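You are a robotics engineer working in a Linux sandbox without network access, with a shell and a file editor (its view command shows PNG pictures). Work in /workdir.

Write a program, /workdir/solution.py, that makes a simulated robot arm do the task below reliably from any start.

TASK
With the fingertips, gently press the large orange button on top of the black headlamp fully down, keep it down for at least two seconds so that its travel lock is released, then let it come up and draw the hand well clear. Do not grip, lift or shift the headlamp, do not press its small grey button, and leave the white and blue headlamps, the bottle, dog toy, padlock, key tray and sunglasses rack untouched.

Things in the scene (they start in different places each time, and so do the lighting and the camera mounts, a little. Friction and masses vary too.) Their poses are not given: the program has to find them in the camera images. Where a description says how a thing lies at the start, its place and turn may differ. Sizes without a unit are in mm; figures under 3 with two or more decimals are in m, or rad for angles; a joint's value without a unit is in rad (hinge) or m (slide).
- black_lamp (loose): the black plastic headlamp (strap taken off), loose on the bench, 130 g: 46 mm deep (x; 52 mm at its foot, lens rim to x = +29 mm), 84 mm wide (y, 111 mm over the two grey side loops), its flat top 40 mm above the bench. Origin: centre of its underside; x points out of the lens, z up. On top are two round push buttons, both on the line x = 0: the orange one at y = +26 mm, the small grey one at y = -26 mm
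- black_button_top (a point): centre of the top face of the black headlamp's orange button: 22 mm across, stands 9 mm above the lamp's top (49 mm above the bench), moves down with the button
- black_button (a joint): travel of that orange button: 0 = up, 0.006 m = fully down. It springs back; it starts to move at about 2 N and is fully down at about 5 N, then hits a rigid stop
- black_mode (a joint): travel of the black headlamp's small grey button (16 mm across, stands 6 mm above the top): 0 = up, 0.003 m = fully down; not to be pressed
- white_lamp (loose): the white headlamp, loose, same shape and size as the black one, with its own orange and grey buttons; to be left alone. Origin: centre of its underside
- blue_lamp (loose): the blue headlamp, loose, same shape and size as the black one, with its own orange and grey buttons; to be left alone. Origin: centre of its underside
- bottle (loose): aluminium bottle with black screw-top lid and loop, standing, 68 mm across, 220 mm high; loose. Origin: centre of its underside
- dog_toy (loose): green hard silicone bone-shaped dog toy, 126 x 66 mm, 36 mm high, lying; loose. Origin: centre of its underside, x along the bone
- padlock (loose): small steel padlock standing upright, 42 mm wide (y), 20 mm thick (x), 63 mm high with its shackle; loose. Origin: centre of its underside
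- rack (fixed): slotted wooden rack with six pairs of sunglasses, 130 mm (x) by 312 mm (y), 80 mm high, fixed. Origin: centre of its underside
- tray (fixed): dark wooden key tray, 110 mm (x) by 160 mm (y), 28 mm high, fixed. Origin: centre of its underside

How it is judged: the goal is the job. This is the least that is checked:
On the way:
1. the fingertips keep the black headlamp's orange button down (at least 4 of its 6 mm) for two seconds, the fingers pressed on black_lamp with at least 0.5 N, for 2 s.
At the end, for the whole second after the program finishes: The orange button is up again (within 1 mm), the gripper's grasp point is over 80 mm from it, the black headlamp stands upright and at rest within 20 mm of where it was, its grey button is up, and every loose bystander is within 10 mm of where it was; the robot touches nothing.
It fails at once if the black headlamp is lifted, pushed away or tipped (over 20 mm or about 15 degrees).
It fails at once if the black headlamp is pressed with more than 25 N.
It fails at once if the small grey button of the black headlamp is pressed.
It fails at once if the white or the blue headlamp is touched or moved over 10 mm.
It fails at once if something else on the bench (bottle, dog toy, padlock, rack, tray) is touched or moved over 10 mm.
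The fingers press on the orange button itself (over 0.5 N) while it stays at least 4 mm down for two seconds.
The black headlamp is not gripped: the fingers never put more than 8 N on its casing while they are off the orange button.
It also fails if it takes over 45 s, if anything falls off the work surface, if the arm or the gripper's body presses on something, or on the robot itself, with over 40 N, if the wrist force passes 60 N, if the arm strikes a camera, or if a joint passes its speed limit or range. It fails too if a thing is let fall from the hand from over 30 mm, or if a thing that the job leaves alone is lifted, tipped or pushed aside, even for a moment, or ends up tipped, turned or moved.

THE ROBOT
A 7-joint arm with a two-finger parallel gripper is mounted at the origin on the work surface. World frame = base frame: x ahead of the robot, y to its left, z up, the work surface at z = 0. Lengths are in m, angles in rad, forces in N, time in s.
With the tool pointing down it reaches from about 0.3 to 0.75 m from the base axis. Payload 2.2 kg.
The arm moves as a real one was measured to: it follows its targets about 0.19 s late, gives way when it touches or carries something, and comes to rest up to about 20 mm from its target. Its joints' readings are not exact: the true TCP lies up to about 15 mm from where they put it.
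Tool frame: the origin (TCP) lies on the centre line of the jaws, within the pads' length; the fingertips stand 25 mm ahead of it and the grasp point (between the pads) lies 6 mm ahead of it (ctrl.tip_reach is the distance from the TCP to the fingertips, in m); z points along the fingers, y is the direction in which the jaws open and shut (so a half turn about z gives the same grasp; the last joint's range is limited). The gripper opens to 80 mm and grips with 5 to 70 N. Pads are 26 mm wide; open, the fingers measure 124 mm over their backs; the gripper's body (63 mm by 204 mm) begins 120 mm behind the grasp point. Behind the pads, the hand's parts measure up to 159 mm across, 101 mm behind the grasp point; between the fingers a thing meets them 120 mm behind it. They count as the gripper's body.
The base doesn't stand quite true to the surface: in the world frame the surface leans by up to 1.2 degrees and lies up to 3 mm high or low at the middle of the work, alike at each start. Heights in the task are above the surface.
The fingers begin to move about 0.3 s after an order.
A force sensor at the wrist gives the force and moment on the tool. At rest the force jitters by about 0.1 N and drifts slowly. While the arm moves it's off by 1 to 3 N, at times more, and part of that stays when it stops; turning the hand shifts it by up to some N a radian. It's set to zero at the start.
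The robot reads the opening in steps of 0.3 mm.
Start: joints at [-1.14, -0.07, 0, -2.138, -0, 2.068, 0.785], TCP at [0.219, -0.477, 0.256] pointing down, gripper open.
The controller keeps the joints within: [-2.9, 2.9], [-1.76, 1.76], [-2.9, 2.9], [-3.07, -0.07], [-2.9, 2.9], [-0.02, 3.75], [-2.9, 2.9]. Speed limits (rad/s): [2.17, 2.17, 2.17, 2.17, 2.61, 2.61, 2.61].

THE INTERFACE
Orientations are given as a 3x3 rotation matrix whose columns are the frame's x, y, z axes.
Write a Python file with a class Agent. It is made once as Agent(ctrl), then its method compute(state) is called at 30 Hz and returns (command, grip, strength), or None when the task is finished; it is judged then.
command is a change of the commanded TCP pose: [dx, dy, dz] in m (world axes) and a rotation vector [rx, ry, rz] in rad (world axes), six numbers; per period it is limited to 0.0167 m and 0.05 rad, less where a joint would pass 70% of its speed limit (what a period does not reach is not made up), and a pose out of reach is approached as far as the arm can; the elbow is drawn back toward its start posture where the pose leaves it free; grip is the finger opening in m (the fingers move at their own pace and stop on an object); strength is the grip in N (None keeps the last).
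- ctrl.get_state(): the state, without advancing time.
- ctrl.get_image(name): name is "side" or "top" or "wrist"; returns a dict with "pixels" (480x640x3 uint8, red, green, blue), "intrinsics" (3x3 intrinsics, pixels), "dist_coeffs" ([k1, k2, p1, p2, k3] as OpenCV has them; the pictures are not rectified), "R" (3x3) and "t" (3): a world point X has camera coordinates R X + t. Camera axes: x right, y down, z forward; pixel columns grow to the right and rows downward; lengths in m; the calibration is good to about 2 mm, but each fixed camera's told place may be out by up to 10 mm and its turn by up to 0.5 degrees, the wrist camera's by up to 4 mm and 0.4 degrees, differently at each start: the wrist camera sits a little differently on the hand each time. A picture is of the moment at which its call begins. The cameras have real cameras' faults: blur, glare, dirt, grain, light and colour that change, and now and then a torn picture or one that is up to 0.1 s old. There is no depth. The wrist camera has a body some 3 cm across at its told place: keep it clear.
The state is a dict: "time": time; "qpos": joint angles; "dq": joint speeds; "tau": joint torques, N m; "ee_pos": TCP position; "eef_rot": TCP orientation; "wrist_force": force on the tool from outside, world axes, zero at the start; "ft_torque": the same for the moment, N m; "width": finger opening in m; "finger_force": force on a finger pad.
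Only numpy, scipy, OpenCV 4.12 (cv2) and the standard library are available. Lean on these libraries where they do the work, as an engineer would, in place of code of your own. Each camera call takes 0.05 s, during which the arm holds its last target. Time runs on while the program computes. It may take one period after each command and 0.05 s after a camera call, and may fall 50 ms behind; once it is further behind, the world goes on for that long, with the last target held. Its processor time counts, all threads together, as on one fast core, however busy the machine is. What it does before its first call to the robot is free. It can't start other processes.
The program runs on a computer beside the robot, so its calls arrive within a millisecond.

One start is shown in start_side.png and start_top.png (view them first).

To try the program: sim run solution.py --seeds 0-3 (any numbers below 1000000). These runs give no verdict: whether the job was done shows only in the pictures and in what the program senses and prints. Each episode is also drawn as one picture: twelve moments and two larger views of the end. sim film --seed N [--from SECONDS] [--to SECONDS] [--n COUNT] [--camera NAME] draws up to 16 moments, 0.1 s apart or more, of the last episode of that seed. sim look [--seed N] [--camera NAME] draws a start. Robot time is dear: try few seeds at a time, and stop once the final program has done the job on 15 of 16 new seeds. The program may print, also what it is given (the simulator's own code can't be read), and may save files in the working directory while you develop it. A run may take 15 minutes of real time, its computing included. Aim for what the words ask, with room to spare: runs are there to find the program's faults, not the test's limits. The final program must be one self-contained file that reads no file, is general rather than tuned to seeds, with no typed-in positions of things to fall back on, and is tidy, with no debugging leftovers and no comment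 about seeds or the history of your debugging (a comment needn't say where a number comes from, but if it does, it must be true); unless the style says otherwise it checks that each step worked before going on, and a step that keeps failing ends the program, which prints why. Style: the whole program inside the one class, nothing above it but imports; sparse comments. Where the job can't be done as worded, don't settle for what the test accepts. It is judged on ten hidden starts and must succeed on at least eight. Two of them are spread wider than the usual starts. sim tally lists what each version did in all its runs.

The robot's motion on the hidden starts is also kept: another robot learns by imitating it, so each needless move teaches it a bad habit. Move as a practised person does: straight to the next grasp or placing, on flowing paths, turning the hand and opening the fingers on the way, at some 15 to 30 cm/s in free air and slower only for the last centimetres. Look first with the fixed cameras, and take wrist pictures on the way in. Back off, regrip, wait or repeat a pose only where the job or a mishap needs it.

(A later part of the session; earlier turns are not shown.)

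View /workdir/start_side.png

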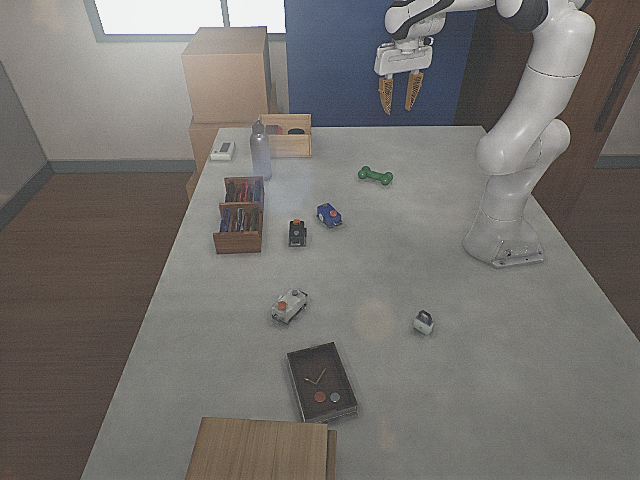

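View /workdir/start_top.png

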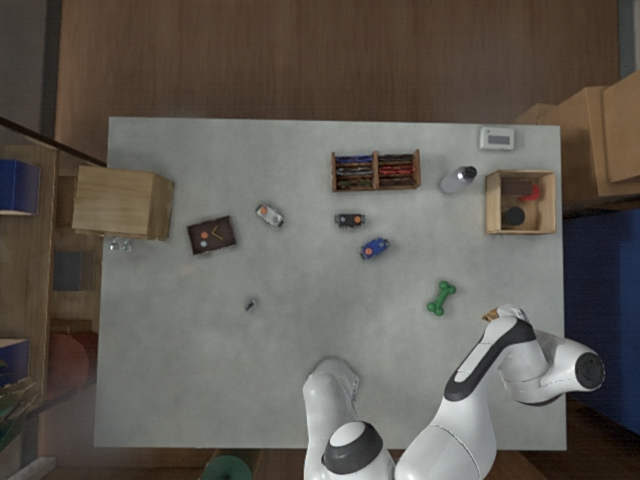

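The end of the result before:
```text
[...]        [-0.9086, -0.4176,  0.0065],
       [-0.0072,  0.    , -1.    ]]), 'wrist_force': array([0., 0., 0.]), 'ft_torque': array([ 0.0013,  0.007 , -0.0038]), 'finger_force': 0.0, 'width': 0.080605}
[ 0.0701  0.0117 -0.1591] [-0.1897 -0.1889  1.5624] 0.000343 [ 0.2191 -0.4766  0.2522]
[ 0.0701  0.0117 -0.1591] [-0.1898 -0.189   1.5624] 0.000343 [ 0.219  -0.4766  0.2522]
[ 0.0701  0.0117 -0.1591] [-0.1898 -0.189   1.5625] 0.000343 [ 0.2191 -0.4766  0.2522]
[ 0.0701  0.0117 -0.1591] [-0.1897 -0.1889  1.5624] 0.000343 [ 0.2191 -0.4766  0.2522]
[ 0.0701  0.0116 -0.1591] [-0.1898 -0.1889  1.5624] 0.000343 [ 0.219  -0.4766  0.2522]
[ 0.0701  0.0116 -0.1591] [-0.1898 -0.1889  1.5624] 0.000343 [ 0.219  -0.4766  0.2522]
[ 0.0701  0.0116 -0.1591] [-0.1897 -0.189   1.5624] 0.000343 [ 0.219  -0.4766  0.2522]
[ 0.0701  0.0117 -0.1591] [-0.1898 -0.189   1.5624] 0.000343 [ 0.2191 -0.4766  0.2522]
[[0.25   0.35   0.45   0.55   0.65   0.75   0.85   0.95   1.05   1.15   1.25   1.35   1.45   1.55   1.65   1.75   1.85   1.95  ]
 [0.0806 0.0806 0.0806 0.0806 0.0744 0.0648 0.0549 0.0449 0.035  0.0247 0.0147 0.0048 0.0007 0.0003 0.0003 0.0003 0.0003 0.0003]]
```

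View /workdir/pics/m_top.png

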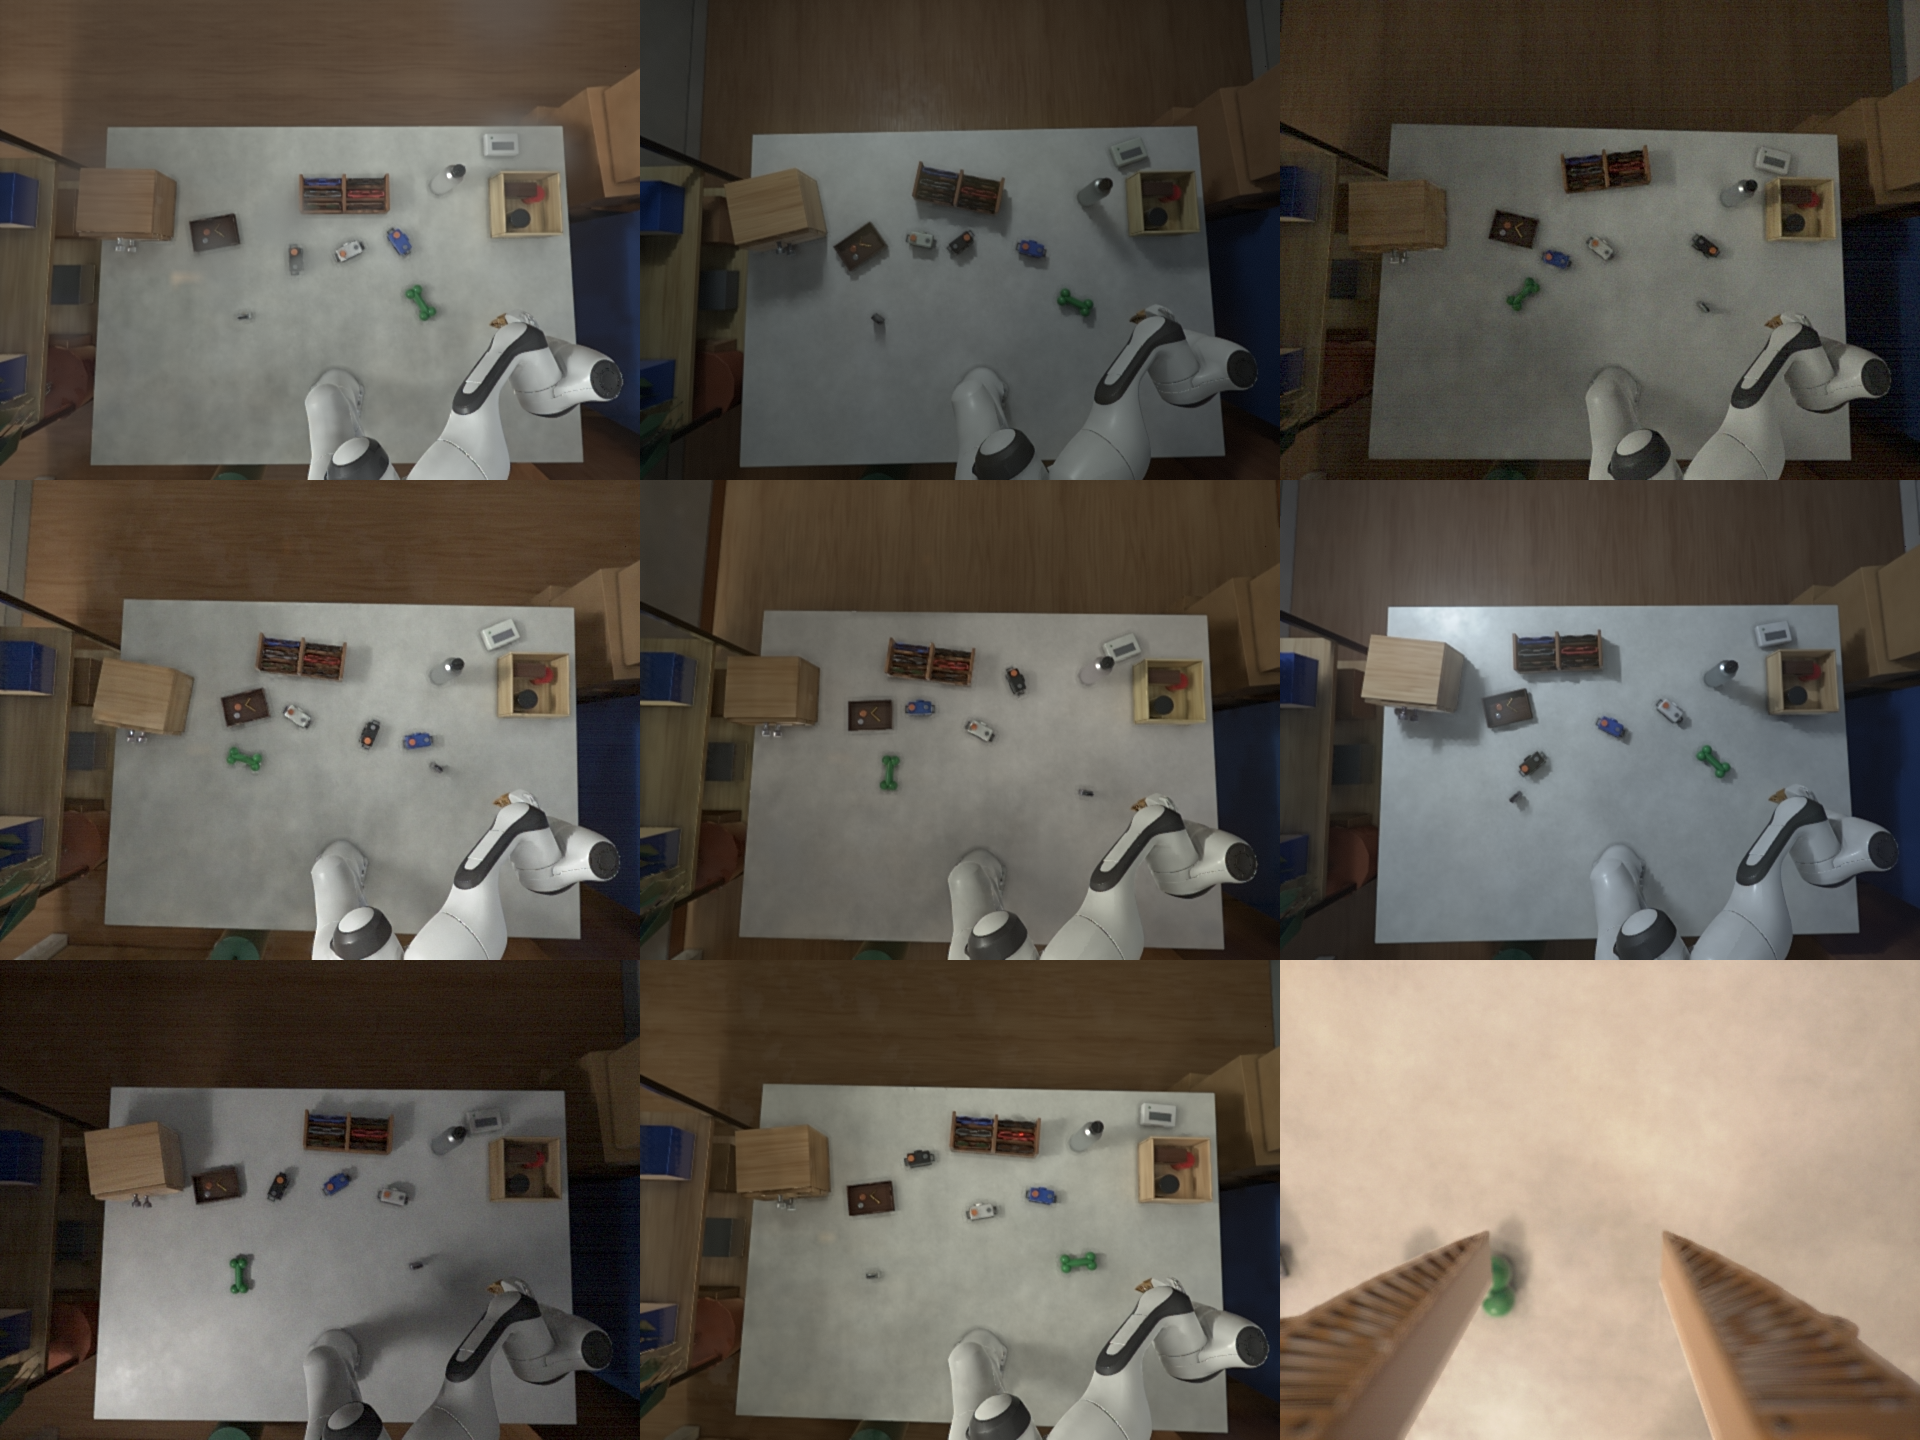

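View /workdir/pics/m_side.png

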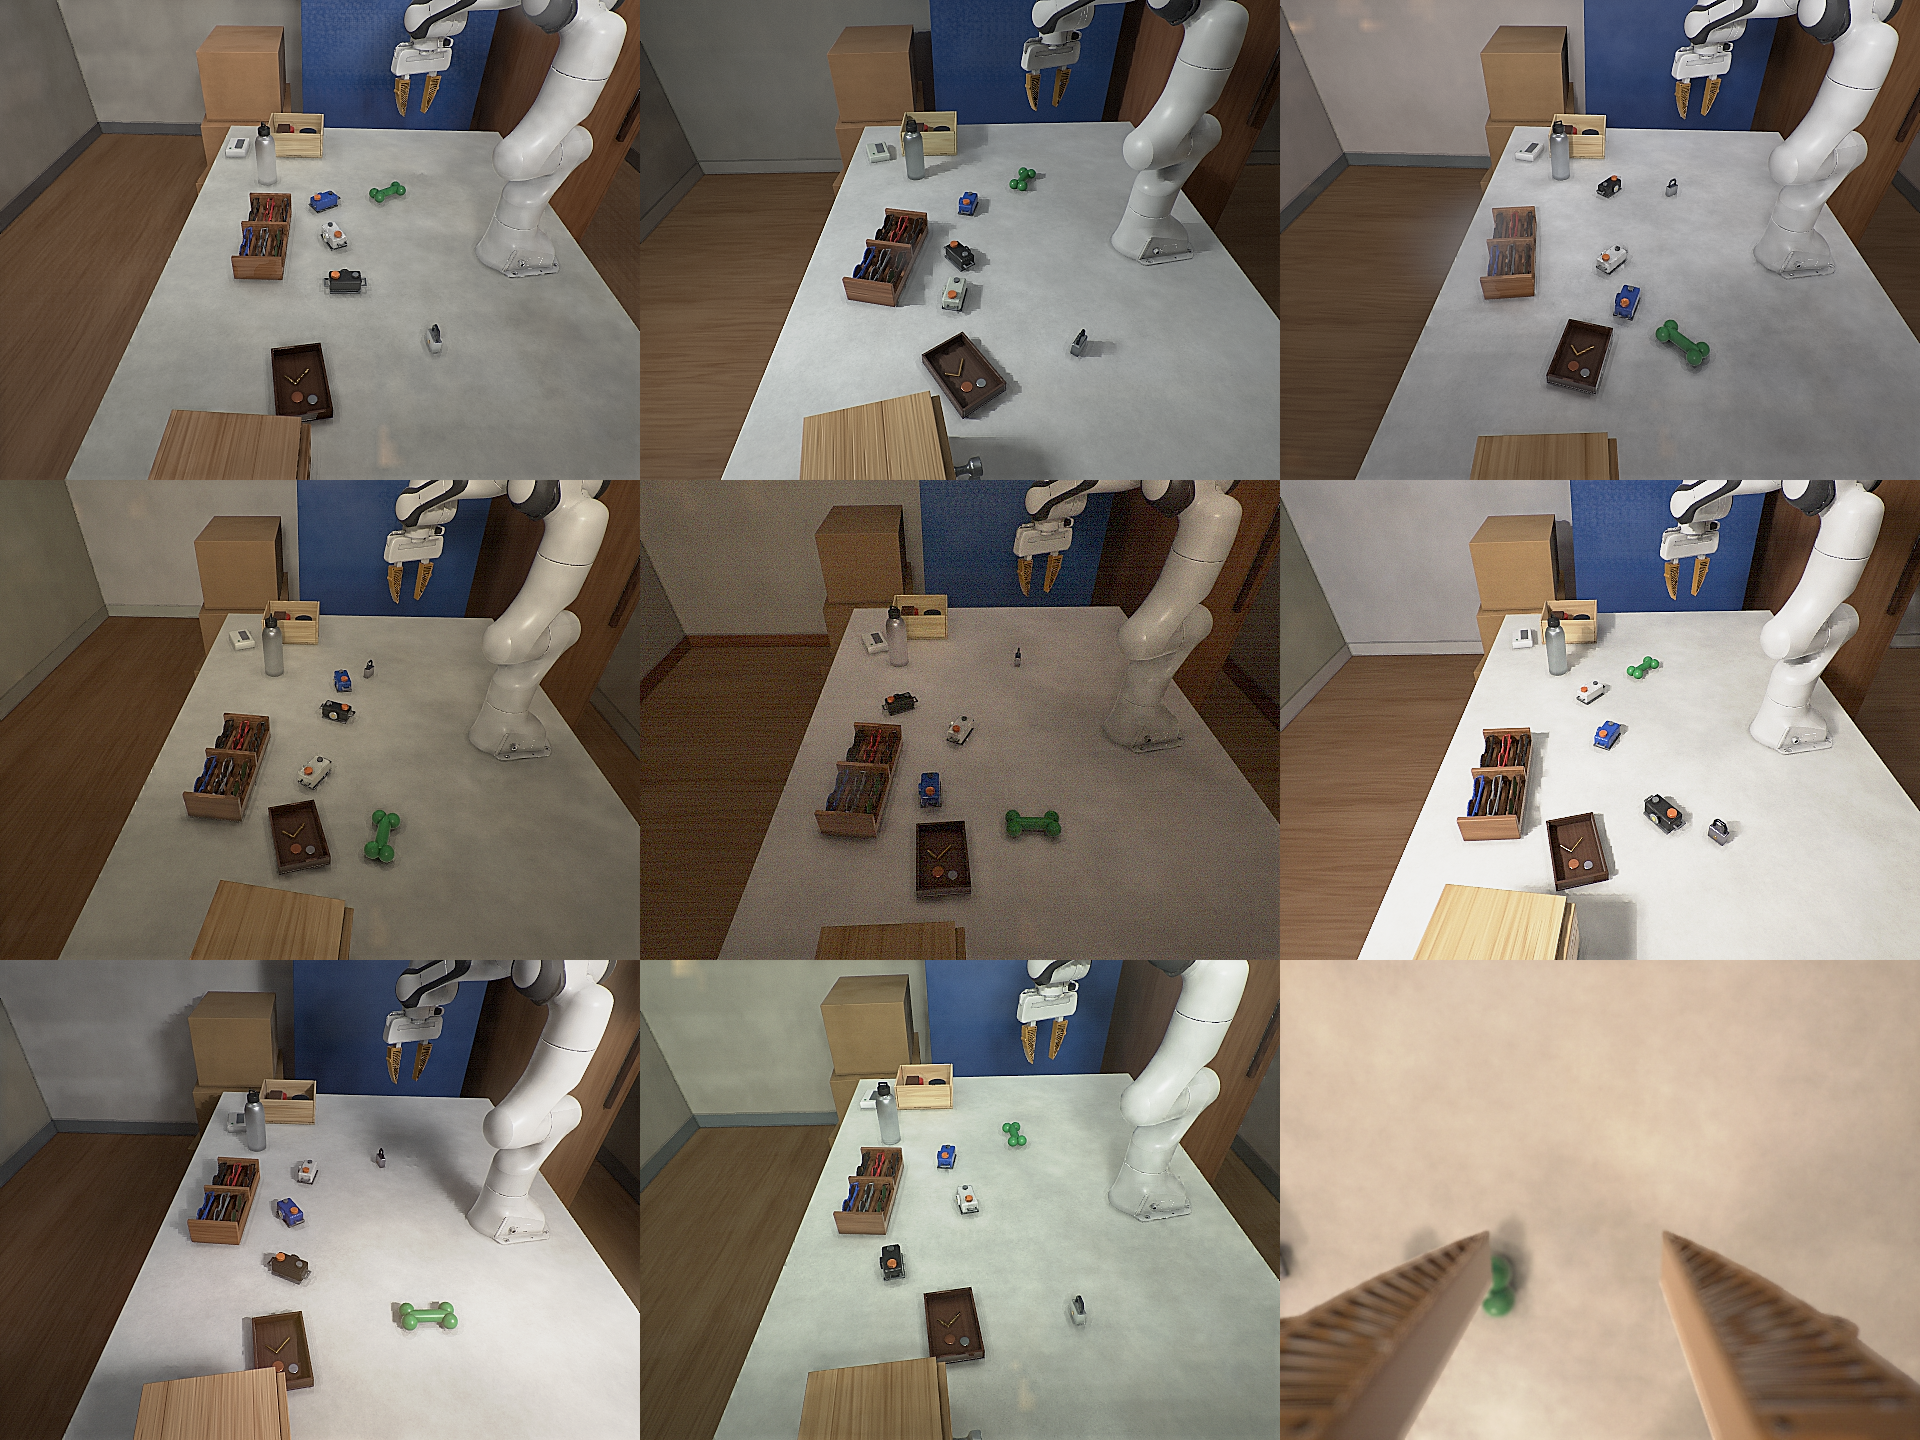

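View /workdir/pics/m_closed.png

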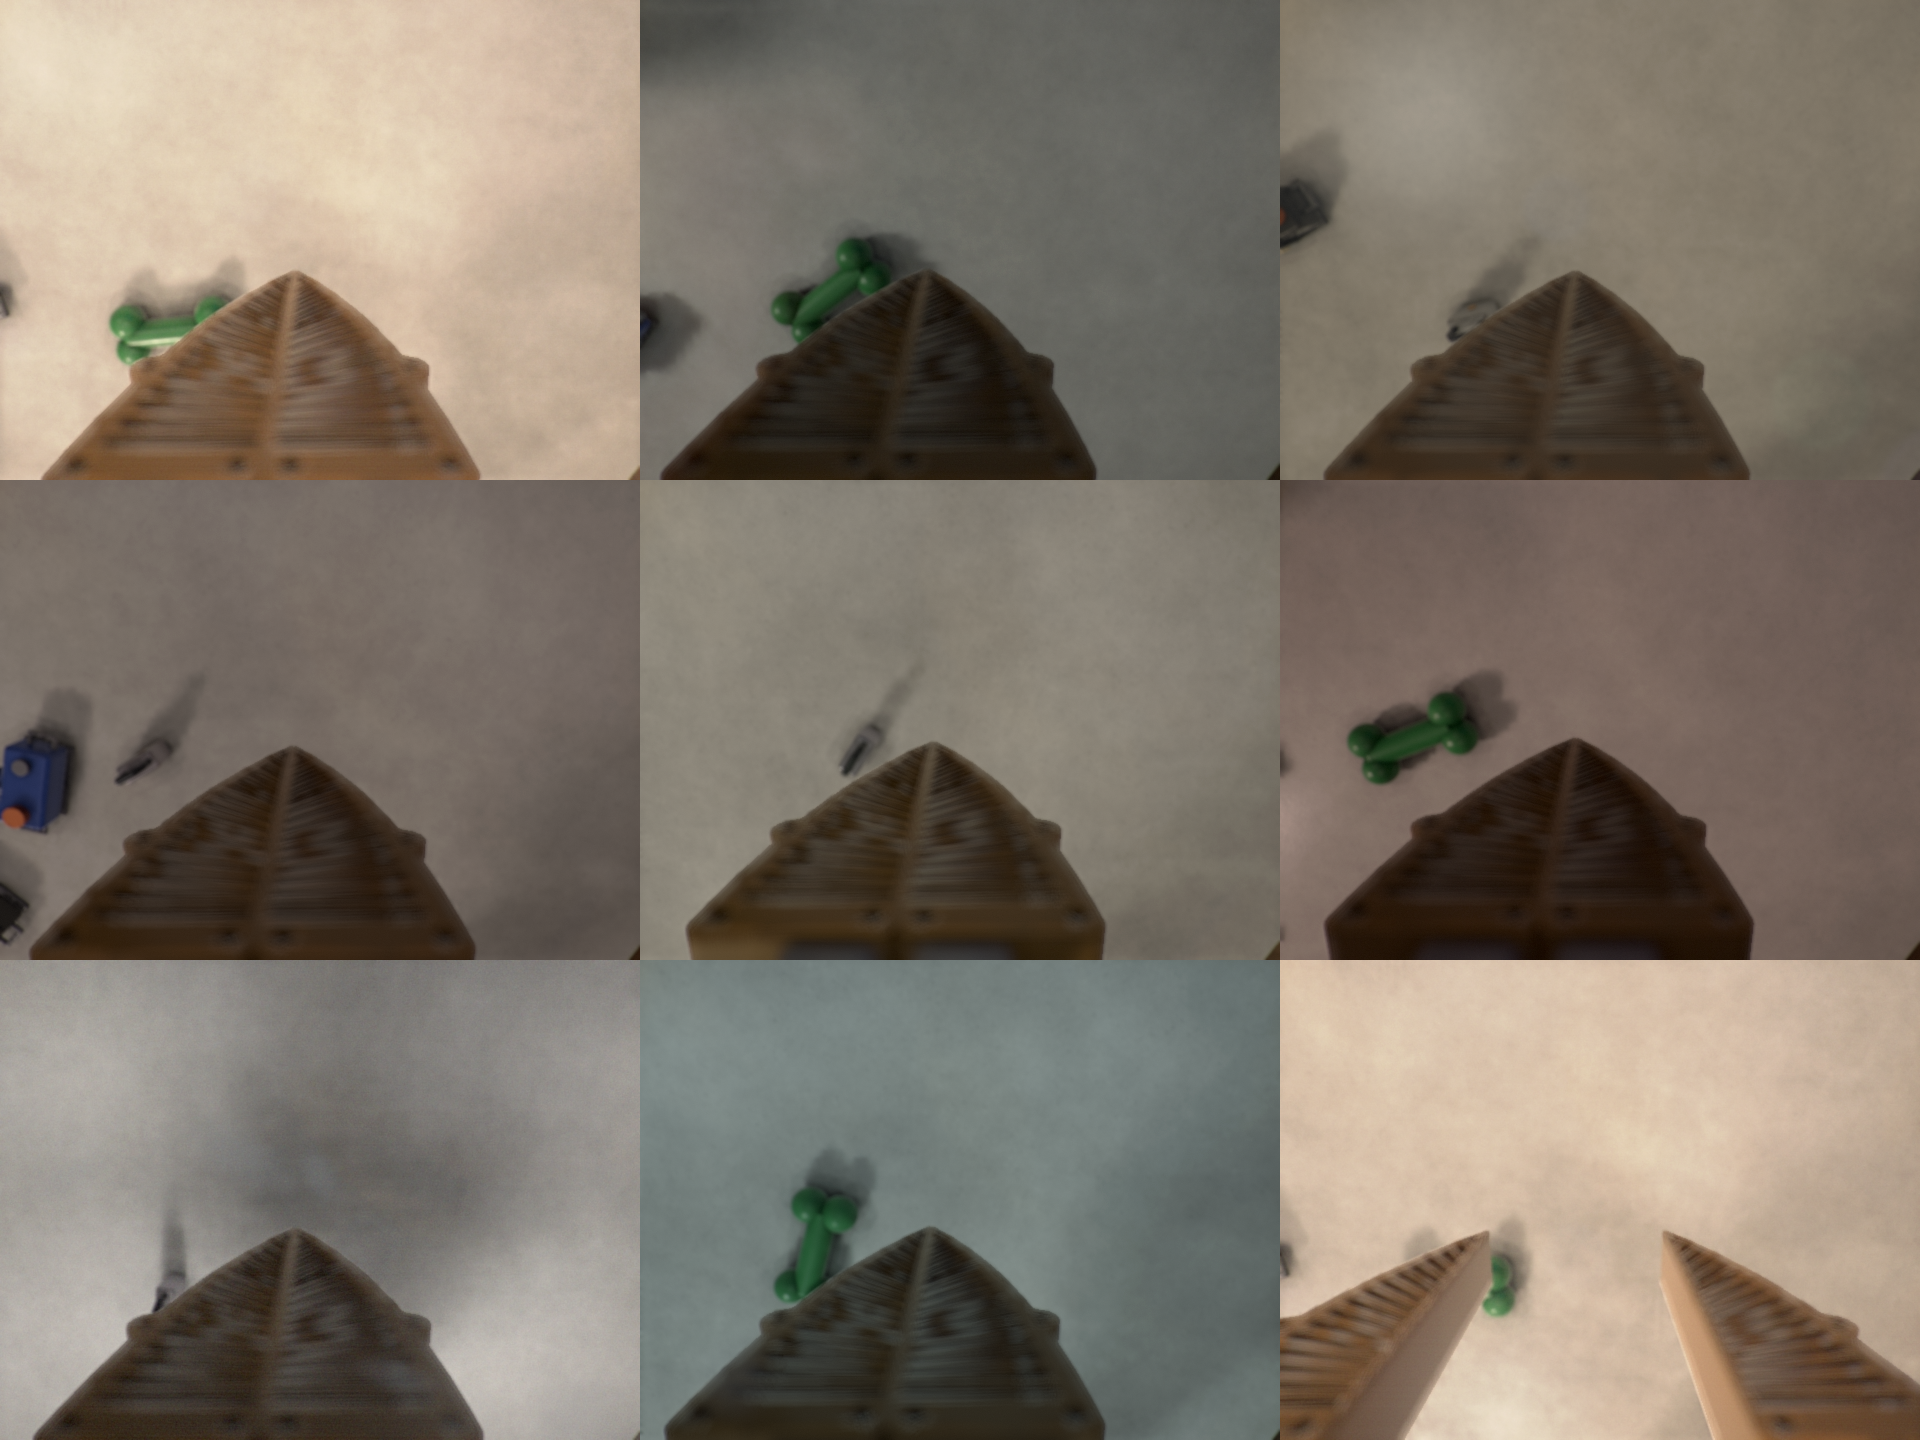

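```bash
cd /workdir; cat > v2.py <<'E'
import pickle,numpy as np,cv2
D=[pickle.load(open(f'data/p{i}.pkl','rb')) for i in range(8)]
def plan(c,z):
    K,R,t=c['intrinsics'],c['R'],c['t']
    G=np.array([[0,-.002,.85],[-.002,0,.55],[0,0,1]])
    H=K@np.column_stack([R[:,0],R[:,1],R[:,2]*z+t])@G
    im=cv2.warpPerspective(c['pixels'],H,(550,325),flags=cv2.INTER_LINEAR|cv2.WARP_INVERSE_MAP)
    s=cv2.resize(im,None,fx=1/5,fy=1/5,interpolation=cv2.INTER_AREA)
    b=cv2.resize(cv2.medianBlur(s,35),(550,325)).astype(np.float32)
    return np.clip(im/(b+1)*170,0,255).astype(np.uint8)
m=np.vstack([np.hstack([plan(D[2*r+k][n],.049) for k in(0,1) for n in('top','side')]) for r in range(4)])
cv2.imwrite('pics/a.png',m[...,::-1])
m=np.vstack([np.hstack([cv2.resize(d['top']['pixels'][140:240,410:510],None,fx=2.5,fy=2.5,interpolation=cv2.INTER_CUBIC) for d in D]),np.hstack([cv2.resize(d['side']['pixels'][105:205,220:320],None,fx=2.5,fy=2.5,interpolation=cv2.INTER_CUBIC) for d in D])])
cv2.imwrite('pics/b.png',m[...,::-1])
E
python3 v2.py
```

View /workdir/pics/a.png

View /workdir/pics/b.png

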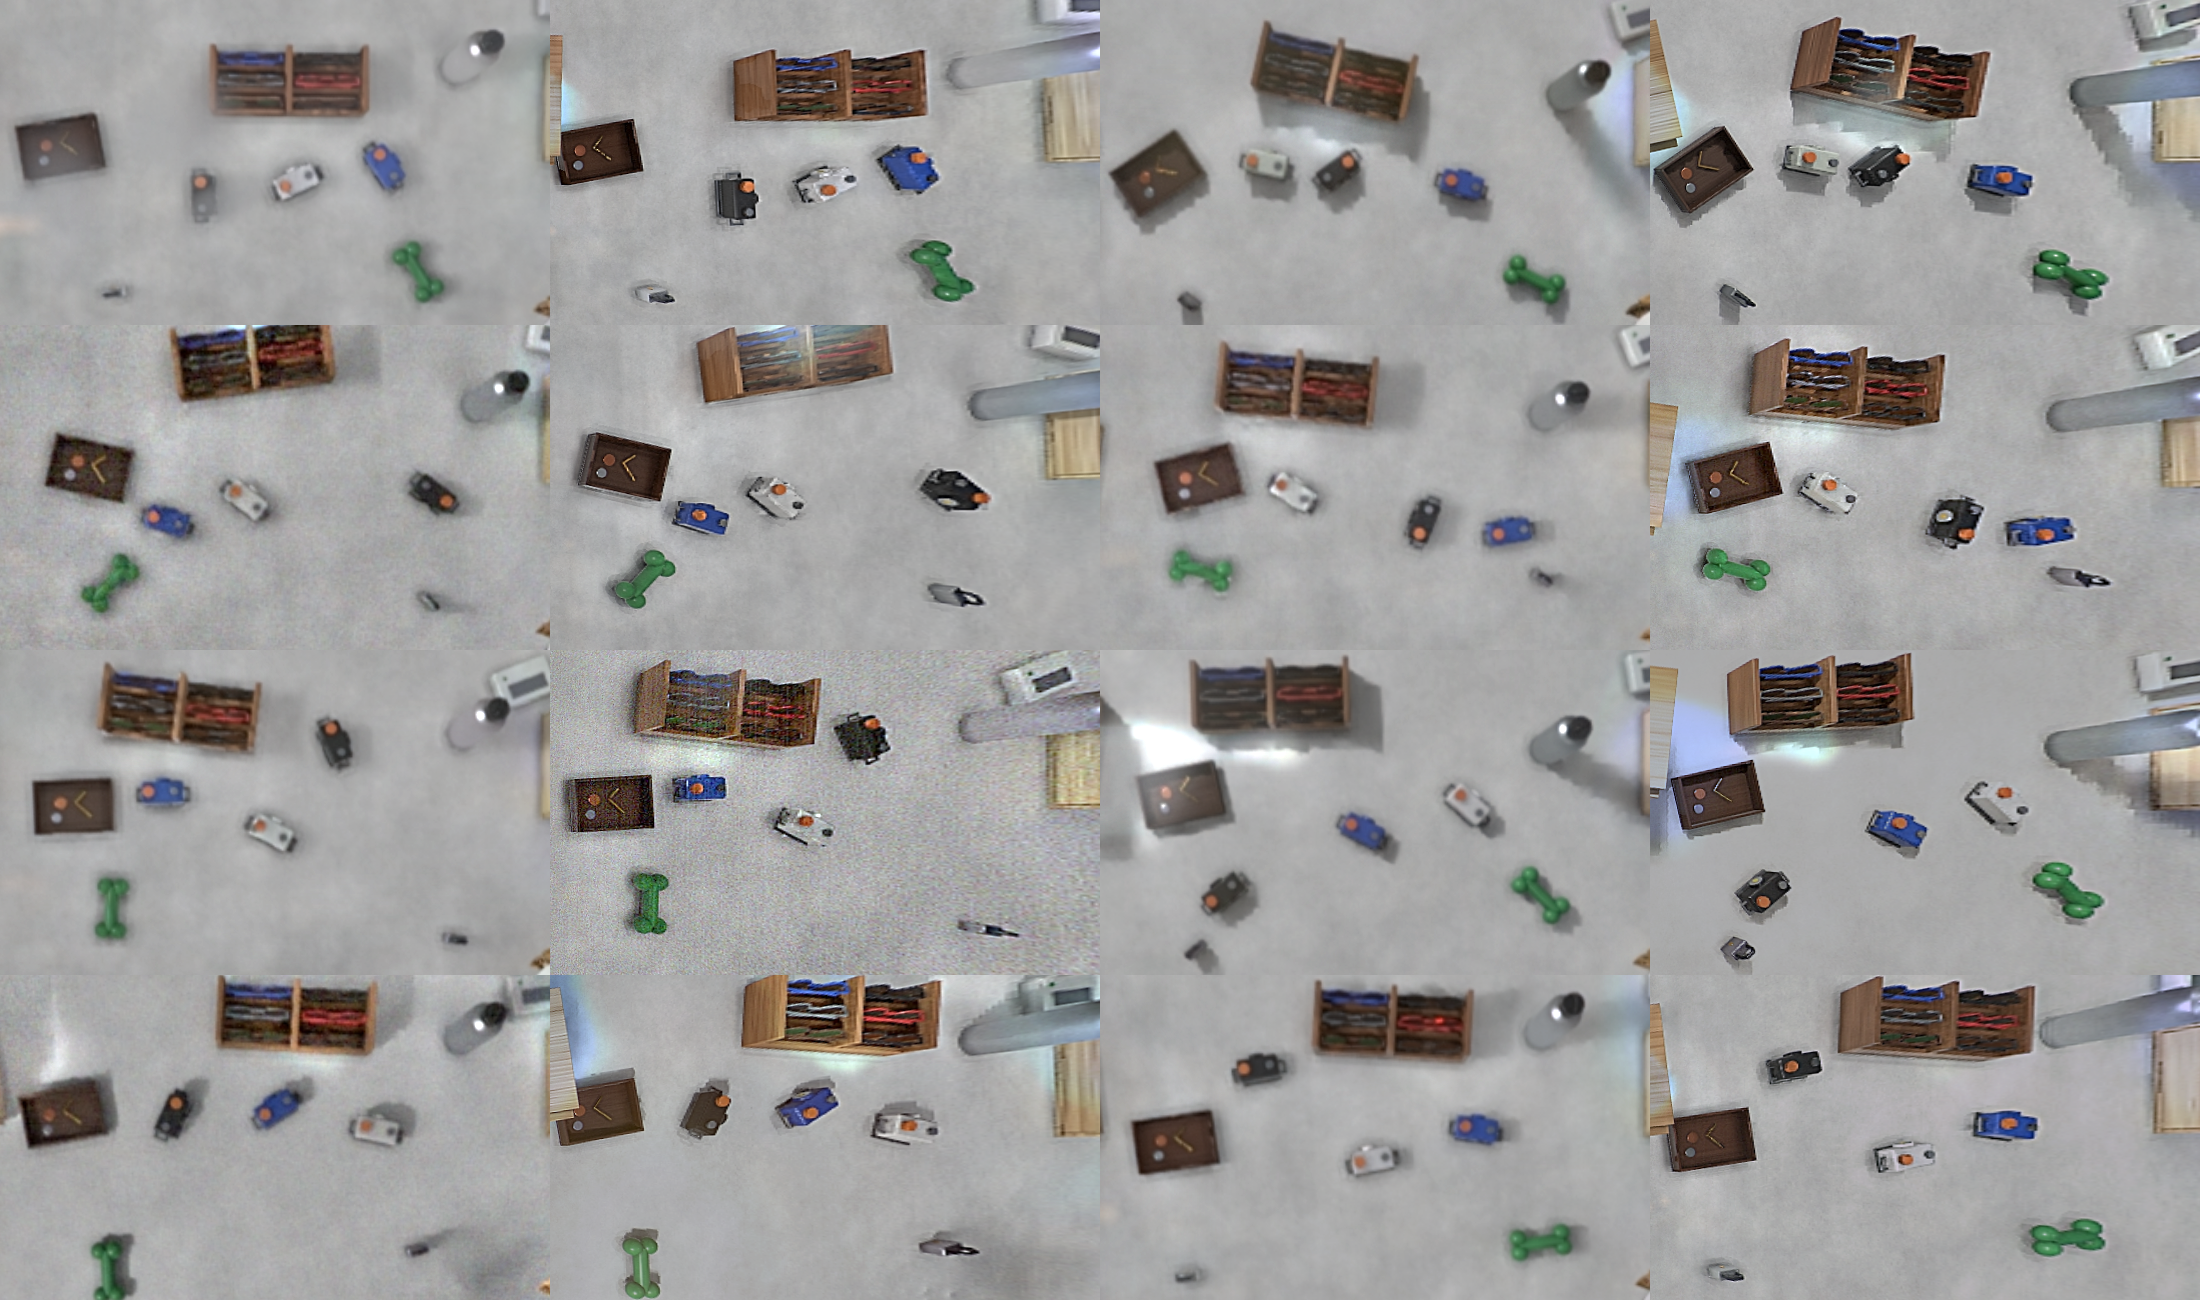

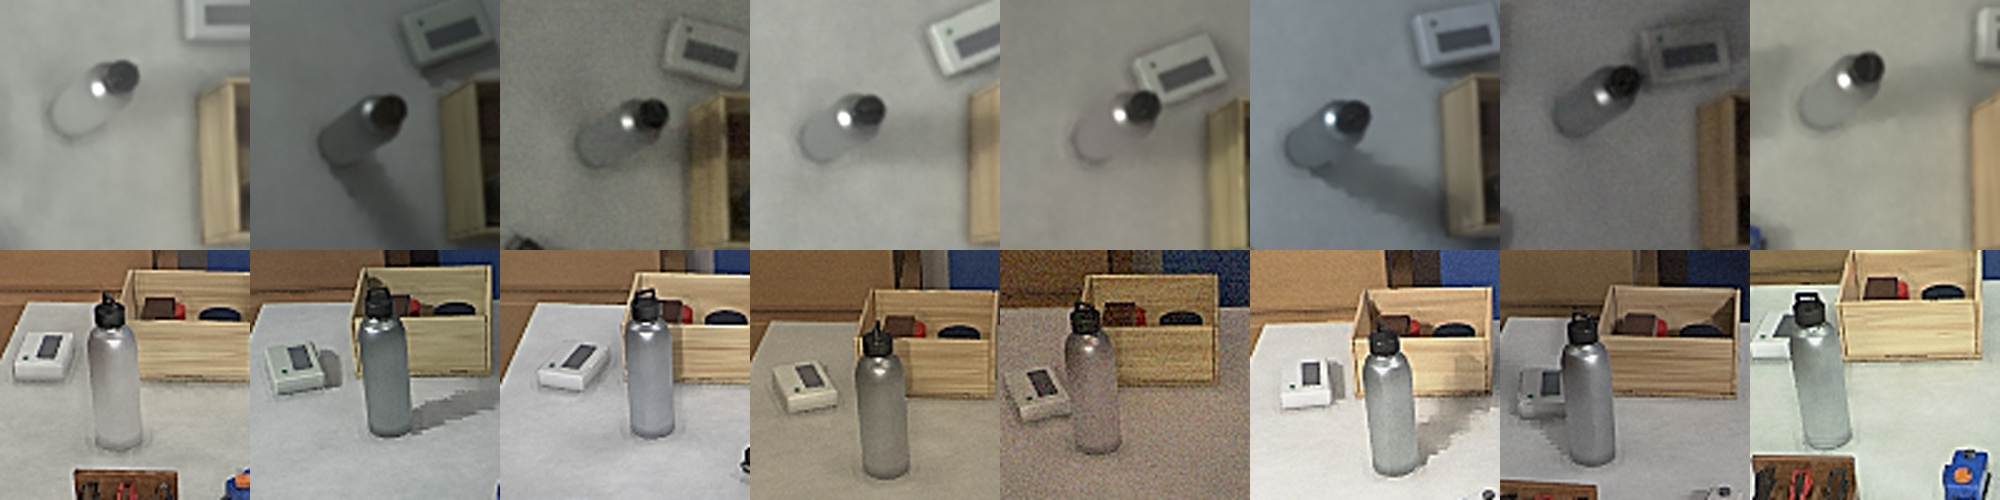

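```bash
cd /workdir; cat > solution.py <<'E'
from collections import deque

import cv2
import numpy as np
from scipy.interpolate import BPoly
from scipy.optimize import least_squares
from scipy.spatial.transform import Rotation


class Agent:
    """Presses and holds the black headlamp's orange button with the shut fingertips."""

    BUTTON_TOP, BUTTON_WIDTH, BUTTON_TRAVEL = 0.049, 0.022, 0.006
    LAMP_TOP, LID_HEIGHT, PAD_WIDTH = 0.040, 0.195, 0.026
    PERIOD, LAG = 1 / 30, 0.19
    CRUISE, DESCENT, CREEP, ACCEL = 0.28, 0.15, 0.015, 0.6
    STANDOFF, CLEAR = 0.015, 0.13
    PRESS_FORCE, HOLD_TIME = 9.0, 2.5
    # Plan views cover the arm's reach: pixel (column, row, 1) -> world (x, y, 1).
    PLAN = np.array([[0, -0.002, 0.9], [-0.002, 0, 0.6], [0, 0, 1]])
    PLAN_SIZE = (600, 375)

    class Failure(Exception):
        pass

    def __init__(self, ctrl):
        cv2.setNumThreads(1)
        self.ctrl = ctrl
        self.state = None
        self.steps = self.job()

    def compute(self, state):
        self.state = state
        try:
            return next(self.steps, None)
        except self.Failure as why:
            print(f"Stopped: {why}")
            return None

    def job(self):
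        self.target = self.tip()
        self.target_rot = Rotation.from_matrix(self.state["eef_rot"])
        self.trim = np.zeros(3)
        self.trail = deque([(self.state["time"], self.tip())], maxlen=30)
        self.sightings, self.apexes = [], []
        self.survey()
        yield from self.approach()
        yield from self.press()
        yield from self.withdraw()

    # Geometry

    @staticmethod
    def project(cam, points):
        points = np.asarray(points, float)
        local = points.reshape(-1, 3) @ cam["R"].T + cam["t"]
        pixels, _ = cv2.projectPoints(local, np.zeros(3), np.zeros(3),
                                      cam["intrinsics"], cam["dist_coeffs"])
        return pixels.reshape(points.shape[:-1] + (2,))

    @staticmethod
    def centre(cam):
        return -cam["R"].T @ cam["t"]

    def tip(self):
        return self.state["ee_pos"] + self.state["eef_rot"][:, 2] * self.ctrl.tip_reach

    # Fixed cameras

    def plan_view(self, cam, height):
        """The picture as seen straight down on the plane z = height."""
        K, R = cam["intrinsics"], cam["R"]
        pixels = cam["pixels"]
        if np.abs(cam["dist_coeffs"]).max() > 1e-4:
            pixels = cv2.undistort(pixels, K, cam["dist_coeffs"])
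        H = K @ np.column_stack([R[:, 0], R[:, 1], R[:, 2] * height + cam["t"]]) @ self.PLAN
        return cv2.warpPerspective(pixels, H, self.PLAN_SIZE, borderMode=cv2.BORDER_REPLICATE,
                                   flags=cv2.INTER_LINEAR | cv2.WARP_INVERSE_MAP)

    def relative_to_bench(self, view):
        small = cv2.resize(view, None, fx=0.2, fy=0.2, interpolation=cv2.INTER_AREA)
        bench = cv2.resize(cv2.medianBlur(small, 55), self.PLAN_SIZE)
        return view / (bench.astype(np.float32) + 1)

    def blobs(self, feature, size, least):
        """World (x, y) and strength of the round spots of the given size in a plan view."""
        sigma = size / 0.002 / 4
        spot = cv2.GaussianBlur(feature, (0, 0), sigma)
        around = cv2.GaussianBlur(feature, (0, 0), 2.2 * sigma)
        strength = spot - around
        reach = np.ones((int(6 * sigma) | 1,) * 2, np.uint8)
        rows, cols = np.nonzero((strength == cv2.dilate(strength, reach)) & (strength > least))
        places = np.column_stack([cols, rows, np.ones(len(rows))]) @ self.PLAN[:2].T
        return list(zip(places, strength[rows, cols]))

    def sample(self, view, places):
        pixels = (places - self.PLAN[:2, 2]) @ np.linalg.inv(self.PLAN[:2, :2]).T
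        return cv2.remap(view, pixels.astype(np.float32), None, cv2.INTER_LINEAR,
                         borderMode=cv2.BORDER_REPLICATE)

    def lamp_score(self, cam, view, button):
        """For each turn of the lamp about its button: how black its top is, how bare the bench."""
        top = [(x, y) for x in (-0.015, 0, 0.015) for y in (-0.020, -0.028, -0.036)]
        top += [(x, y) for x in (-0.016, 0.016) for y in (-0.011, -0.044, -0.058)]
        rim = [(x, y) for x in (-0.05, 0.05) for y in (0.02, -0.01, -0.04, -0.07)]
        rim += [(0, 0.05), (0, -0.1)]
        turns = np.exp(1j * np.linspace(0, 2 * np.pi, 36, endpoint=False))[:, None]
        eye = self.centre(cam)
        parallax = (eye[:2] - button) * (self.BUTTON_TOP - self.LAMP_TOP) / (eye[2] - self.LAMP_TOP)

        def colours(points):
            turned = turns * (np.array(points) @ [1, 1j])
            return self.sample(view, np.dstack([turned.real, turned.imag]) + button + parallax)

        casing = colours(top)
        blue = np.maximum(casing[..., 2] - casing[..., 0], 0).mean(1)
        bench = np.minimum(colours(rim).min(2), 0.9).mean(1)
        return bench - casing.max(2).mean(1) - blue

    def rank_buttons(self, cams):
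        """Orange buttons, the one most surely on a black lamp first."""
        found = []
        for cam in cams:
            view = self.relative_to_bench(self.plan_view(cam, self.BUTTON_TOP))
            orange = np.maximum(view[..., 0] - view[..., 2], 0)
            spots = sorted(self.blobs(orange, self.BUTTON_WIDTH, 0.04), key=lambda s: -s[1])
            spots = [s for s in spots if 0.25 < np.hypot(*s[0]) < 0.82][:30]
            found.append([(place, min(strength / 0.15, 1) * self.lamp_score(cam, view, place))
                          for place, strength in spots])
        ranked = []
        for top, top_score in found[0]:
            for side, side_score in found[1]:
                if np.linalg.norm(top - side) < 0.032:
                    ranked.append(((top_score + side_score).max(), 0.65 * top + 0.35 * side))
        # A spot that only one camera sees counts for less.
        ranked += [(0.6 * score.max(), place) for place, score in found[0] + found[1]]
        return sorted(ranked, key=lambda r: -r[0])

    def find_bottle(self, cams):
        """The bottle's black lid is the dark spot on which both cameras agree at its height."""
        found = []
        for cam in cams:
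            view = self.plan_view(cam, self.LID_HEIGHT).max(2).astype(np.float32)
            found.append(self.blobs(-np.log(view + 15), 0.04, 0.08))
        pairs = [(min(a, b) * (1 - (np.linalg.norm(top - side) / 0.045) ** 2), top)
                 for top, a in found[0] for side, b in found[1]]
        return [place for strength, place in sorted(pairs, key=lambda p: -p[0]) if strength > 0.08]

    def survey(self):
        for _ in range(3):
            cams = [self.ctrl.get_image(name) for name in ("top", "side")]
            ranked = self.rank_buttons(cams)
            if ranked and ranked[0][0] > 0.25:
                self.button = np.append(ranked[0][1], self.BUTTON_TOP)
                self.tall = self.find_bottle(cams)
                return
        raise self.Failure("the fixed cameras do not show the black headlamp")

    # Wrist camera

    def look(self):
        self.ctrl.get_image("wrist")

    # Motion

    def drive(self, place, rot=None, gain=(2.0, 2.0, 2.0)):
        """One command toward a fingertip place, trimmed for the arm's standing error."""
        now = self.state["time"]
        times, places = zip(*self.trail)
        due = np.array([np.interp(now - self.LAG, times, axis) for axis in np.transpose(places)])
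        self.trim += np.multiply(gain, due - self.tip()) * min(now - times[-1], 0.1)
        self.trim = np.clip(self.trim, -0.03, 0.03)
        self.trail.append((now, place.copy()))
        step = place + self.trim - self.target
        step *= min(1, 0.0165 / (np.linalg.norm(step) + 1e-9))
        turn = np.zeros(3) if rot is None else (rot * self.target_rot.inv()).as_rotvec()
        turn *= min(1, 0.045 / (np.linalg.norm(turn) + 1e-9))
        self.target = self.target + step
        self.target_rot = Rotation.from_rotvec(turn) * self.target_rot
        return np.append(step, turn), 0.0, 20.0

    def timed(self, path, limit, end_speed):
        """Times at which the path's points are passed, within the speed and acceleration limits."""
        gaps = np.linalg.norm(np.diff(path, axis=0), axis=1)
        along = np.append(0, np.cumsum(gaps))
        squared = np.array(limit, float) ** 2
        squared[0], squared[-1] = 0, end_speed ** 2
        room = 2 * self.ACCEL * np.abs(along[:, None] - along)
        speed = np.sqrt((squared + room).min(1))
        return np.append(0, np.cumsum(2 * gaps / (speed[1:] + speed[:-1])))

    @staticmethod
    def upright(yaw):
        return Rotation.from_euler("xz", [np.pi, yaw])

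    def approach(self):
        yield self.drive(self.tip())
        start, seen = self.tip(), self.button.copy()
        end = seen + [0, 0, self.STANDOFF]
        over = np.append(end[:2], start[2])
        knots = [start, (start + over) / 2, over, over, (over + end) / 2, end]
        u = np.linspace(0, 1, 200)
        path = BPoly(np.array(knots)[:, None], [0, 1])(u)
        limit = np.interp(path[:, 2] - seen[2], [self.STANDOFF, 0.05, 0.12, 0.16],
                          [0.03, 0.1, self.DESCENT, self.CRUISE])
        times = self.timed(path, limit, self.CREEP)
        first_rot = self.target_rot
        turn = (self.upright(np.arctan2(seen[1], seen[0])) * first_rot.inv()).as_rotvec()
        began, looked = self.state["time"], -1
        while (t := self.state["time"] - began + self.PERIOD) < times[-1]:
            place = np.array([np.interp(t, times, axis) for axis in path.T])
            share = min(t / (0.75 * times[-1]), 1)
            yield self.drive(place, Rotation.from_rotvec(turn * share ** 2 * (3 - 2 * share)) * first_rot)
            offset = self.tip() - self.button
            if np.hypot(*offset[:2]) < 0.1 and offset[2] > 0.04 and t - looked > 0.14:
                looked = t
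                self.look()

    def press(self):
        place = self.trail[-1][1].copy()
        for _ in range(45):
            yield self.drive(place)
        self.look()

    def withdraw(self):
        return
        yield
E
cat > wrap.py <<'E'

import pickle as _p, time as _t
_Base=Agent
class _Ctl:
    def __init__(s,c,log): s.c=c; s.log=log; s.tip_reach=c.tip_reach; s.own=None
    def get_state(s): return s.c.get_state()
    def get_image(s,n):
        st=s.c.get_state(); im=s.c.get_image(n); s.log['im'].append((n,st,im)); return im
class Agent(_Base):
    def __init__(s,ctrl):
        s.log={'im':[],'st':[]}; super().__init__(_Ctl(ctrl,s.log))
    def compute(s,st):
        r=super().compute(st)
        s.log['st'].append(dict(st,ref=s.trail[-1][1].copy(),target=s.target.copy(),trim=s.trim.copy(),button=getattr(s,'button',np.zeros(3)).copy(),zero=np.copy(getattr(s,'zero',np.zeros(3)))))
        if r is None:
            s.log['x']={k:v for k,v in s.__dict__.items() if k in('apexes','tall','bottle','button')}
            fn='data/r_%d.pkl'%(_t.time()*1e6); _p.dump(s.log,open(fn,'wb')); print('LOG',fn)
        return r
E
cat > go.sh <<'E'
cat solution.py wrap.py > dev.py
sim run dev.py --seeds $1 > out.txt; grep -v -e drawn -e LOG out.txt; grep drawn out.txt | head -1
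awk '/^seed [0-9]+:/{s=$2; sub(":","",s)} /LOG/{system("mv " $2 " data/s" s ".pkl")}' out.txt
E
cat > t1.py <<'E'
import pickle,numpy as np,time
from solution import Agent
np.set_printoptions(precision=3,suppress=True,linewidth=150)
a=Agent(None)
for i in range(8):
    d=pickle.load(open(f'data/p{i}.pkl','rb'));c=[d['top'],d['side']]
    t=time.time();r=a.rank_buttons(c);t1=time.time();b=a.find_bottle(c);t2=time.time()
    o=[x for x in r if np.linalg.norm(x[1]-r[0][1])>.04]
    print(i,round(r[0][0],2),r[0][1],[(round(float(x[0]),2),x[1]) for x in o[:2]],np.array(b).tolist().__len__(),np.array(b).ravel(),round(t1-t,3),round(t2-t1,3))
E
python3 t1.py
```

```text
0 0.61 [0.483 0.151] [(0.27, array([ 0.743, -0.182])), (0.21, array([ 0.637, -0.182]))] 3 [ 0.726 -0.38   0.694  0.096  0.586  0.332] 0.038 0.033
1 1.03 [0.53 0.05] [(0.43, array([0.5  , 0.466])), (0.29, array([0.532, 0.24 ]))] 8 [ 0.67  -0.392  0.67  -0.392  0.634 -0.514  0.722  0.186  0.55  -0.516  0.868 -0.432  0.49   0.064  0.202 -0.584] 0.029 0.036
2 0.38 [ 0.498 -0.342] [(0.28, array([0.714, 0.18 ])), (0.26, array([0.577, 0.397]))] 6 [ 0.698 -0.422  0.502  0.284  0.566 -0.534  0.472  0.202  0.754  0.164  0.782  0.08 ] 0.028 0.034
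3 0.89 [ 0.433 -0.087] [(0.29, array([ 0.468, -0.036])), (0.21, array([0.669, 0.002]))] 8 [ 0.732  0.254  0.566 -0.542  0.69  -0.542  0.482  0.11   0.682 -0.356  0.672  0.258  0.658  0.176  0.548  0.376] 0.027 0.034
4 1.02 [ 0.698 -0.106] [(0.33, array([0.774, 0.03 ])), (0.23, array([0.672, 0.044]))] 15 [ 0.694 -0.39   0.552  0.414  0.652  0.15   0.668  0.29   0.642  0.064  0.668 -0.528  0.654  0.204  0.87  -0.156  0.694 -0.39   0.866 -0.41   0.744
  0.244  0.506  0.536  0.56   0.304  0.716  0.192  0.868 -0.256] 0.026 0.034
5 1.02 [0.348 0.327] [(0.19, array([0.721, 0.05 ])), (0.19, array([0.711, 0.353]))] 5 [ 0.67   0.304  0.74   0.308  0.552 -0.528  0.872 -0.414  0.738  0.216] 0.024 0.035
6 0.97 [0.597 0.201] [(0.29, array([ 0.71 , -0.196])), (0.21, array([ 0.707, -0.185]))] 7 [ 0.734 -0.386  0.758  0.08   0.762 -0.144  0.702 -0.058  0.544  0.012  0.886  0.6    0.5    0.6  ] 0.027 0.036
7 1.21 [0.665 0.265] [(0.21, array([ 0.704, -0.188])), (0.18, array([0.702, 0.072]))] 8 [ 0.746 -0.344  0.752  0.086  0.676 -0.532  0.878  0.232  0.88   0.096  0.878 -0.092  0.878 -0.142  0.878  0.554] 0.028 0.042
```

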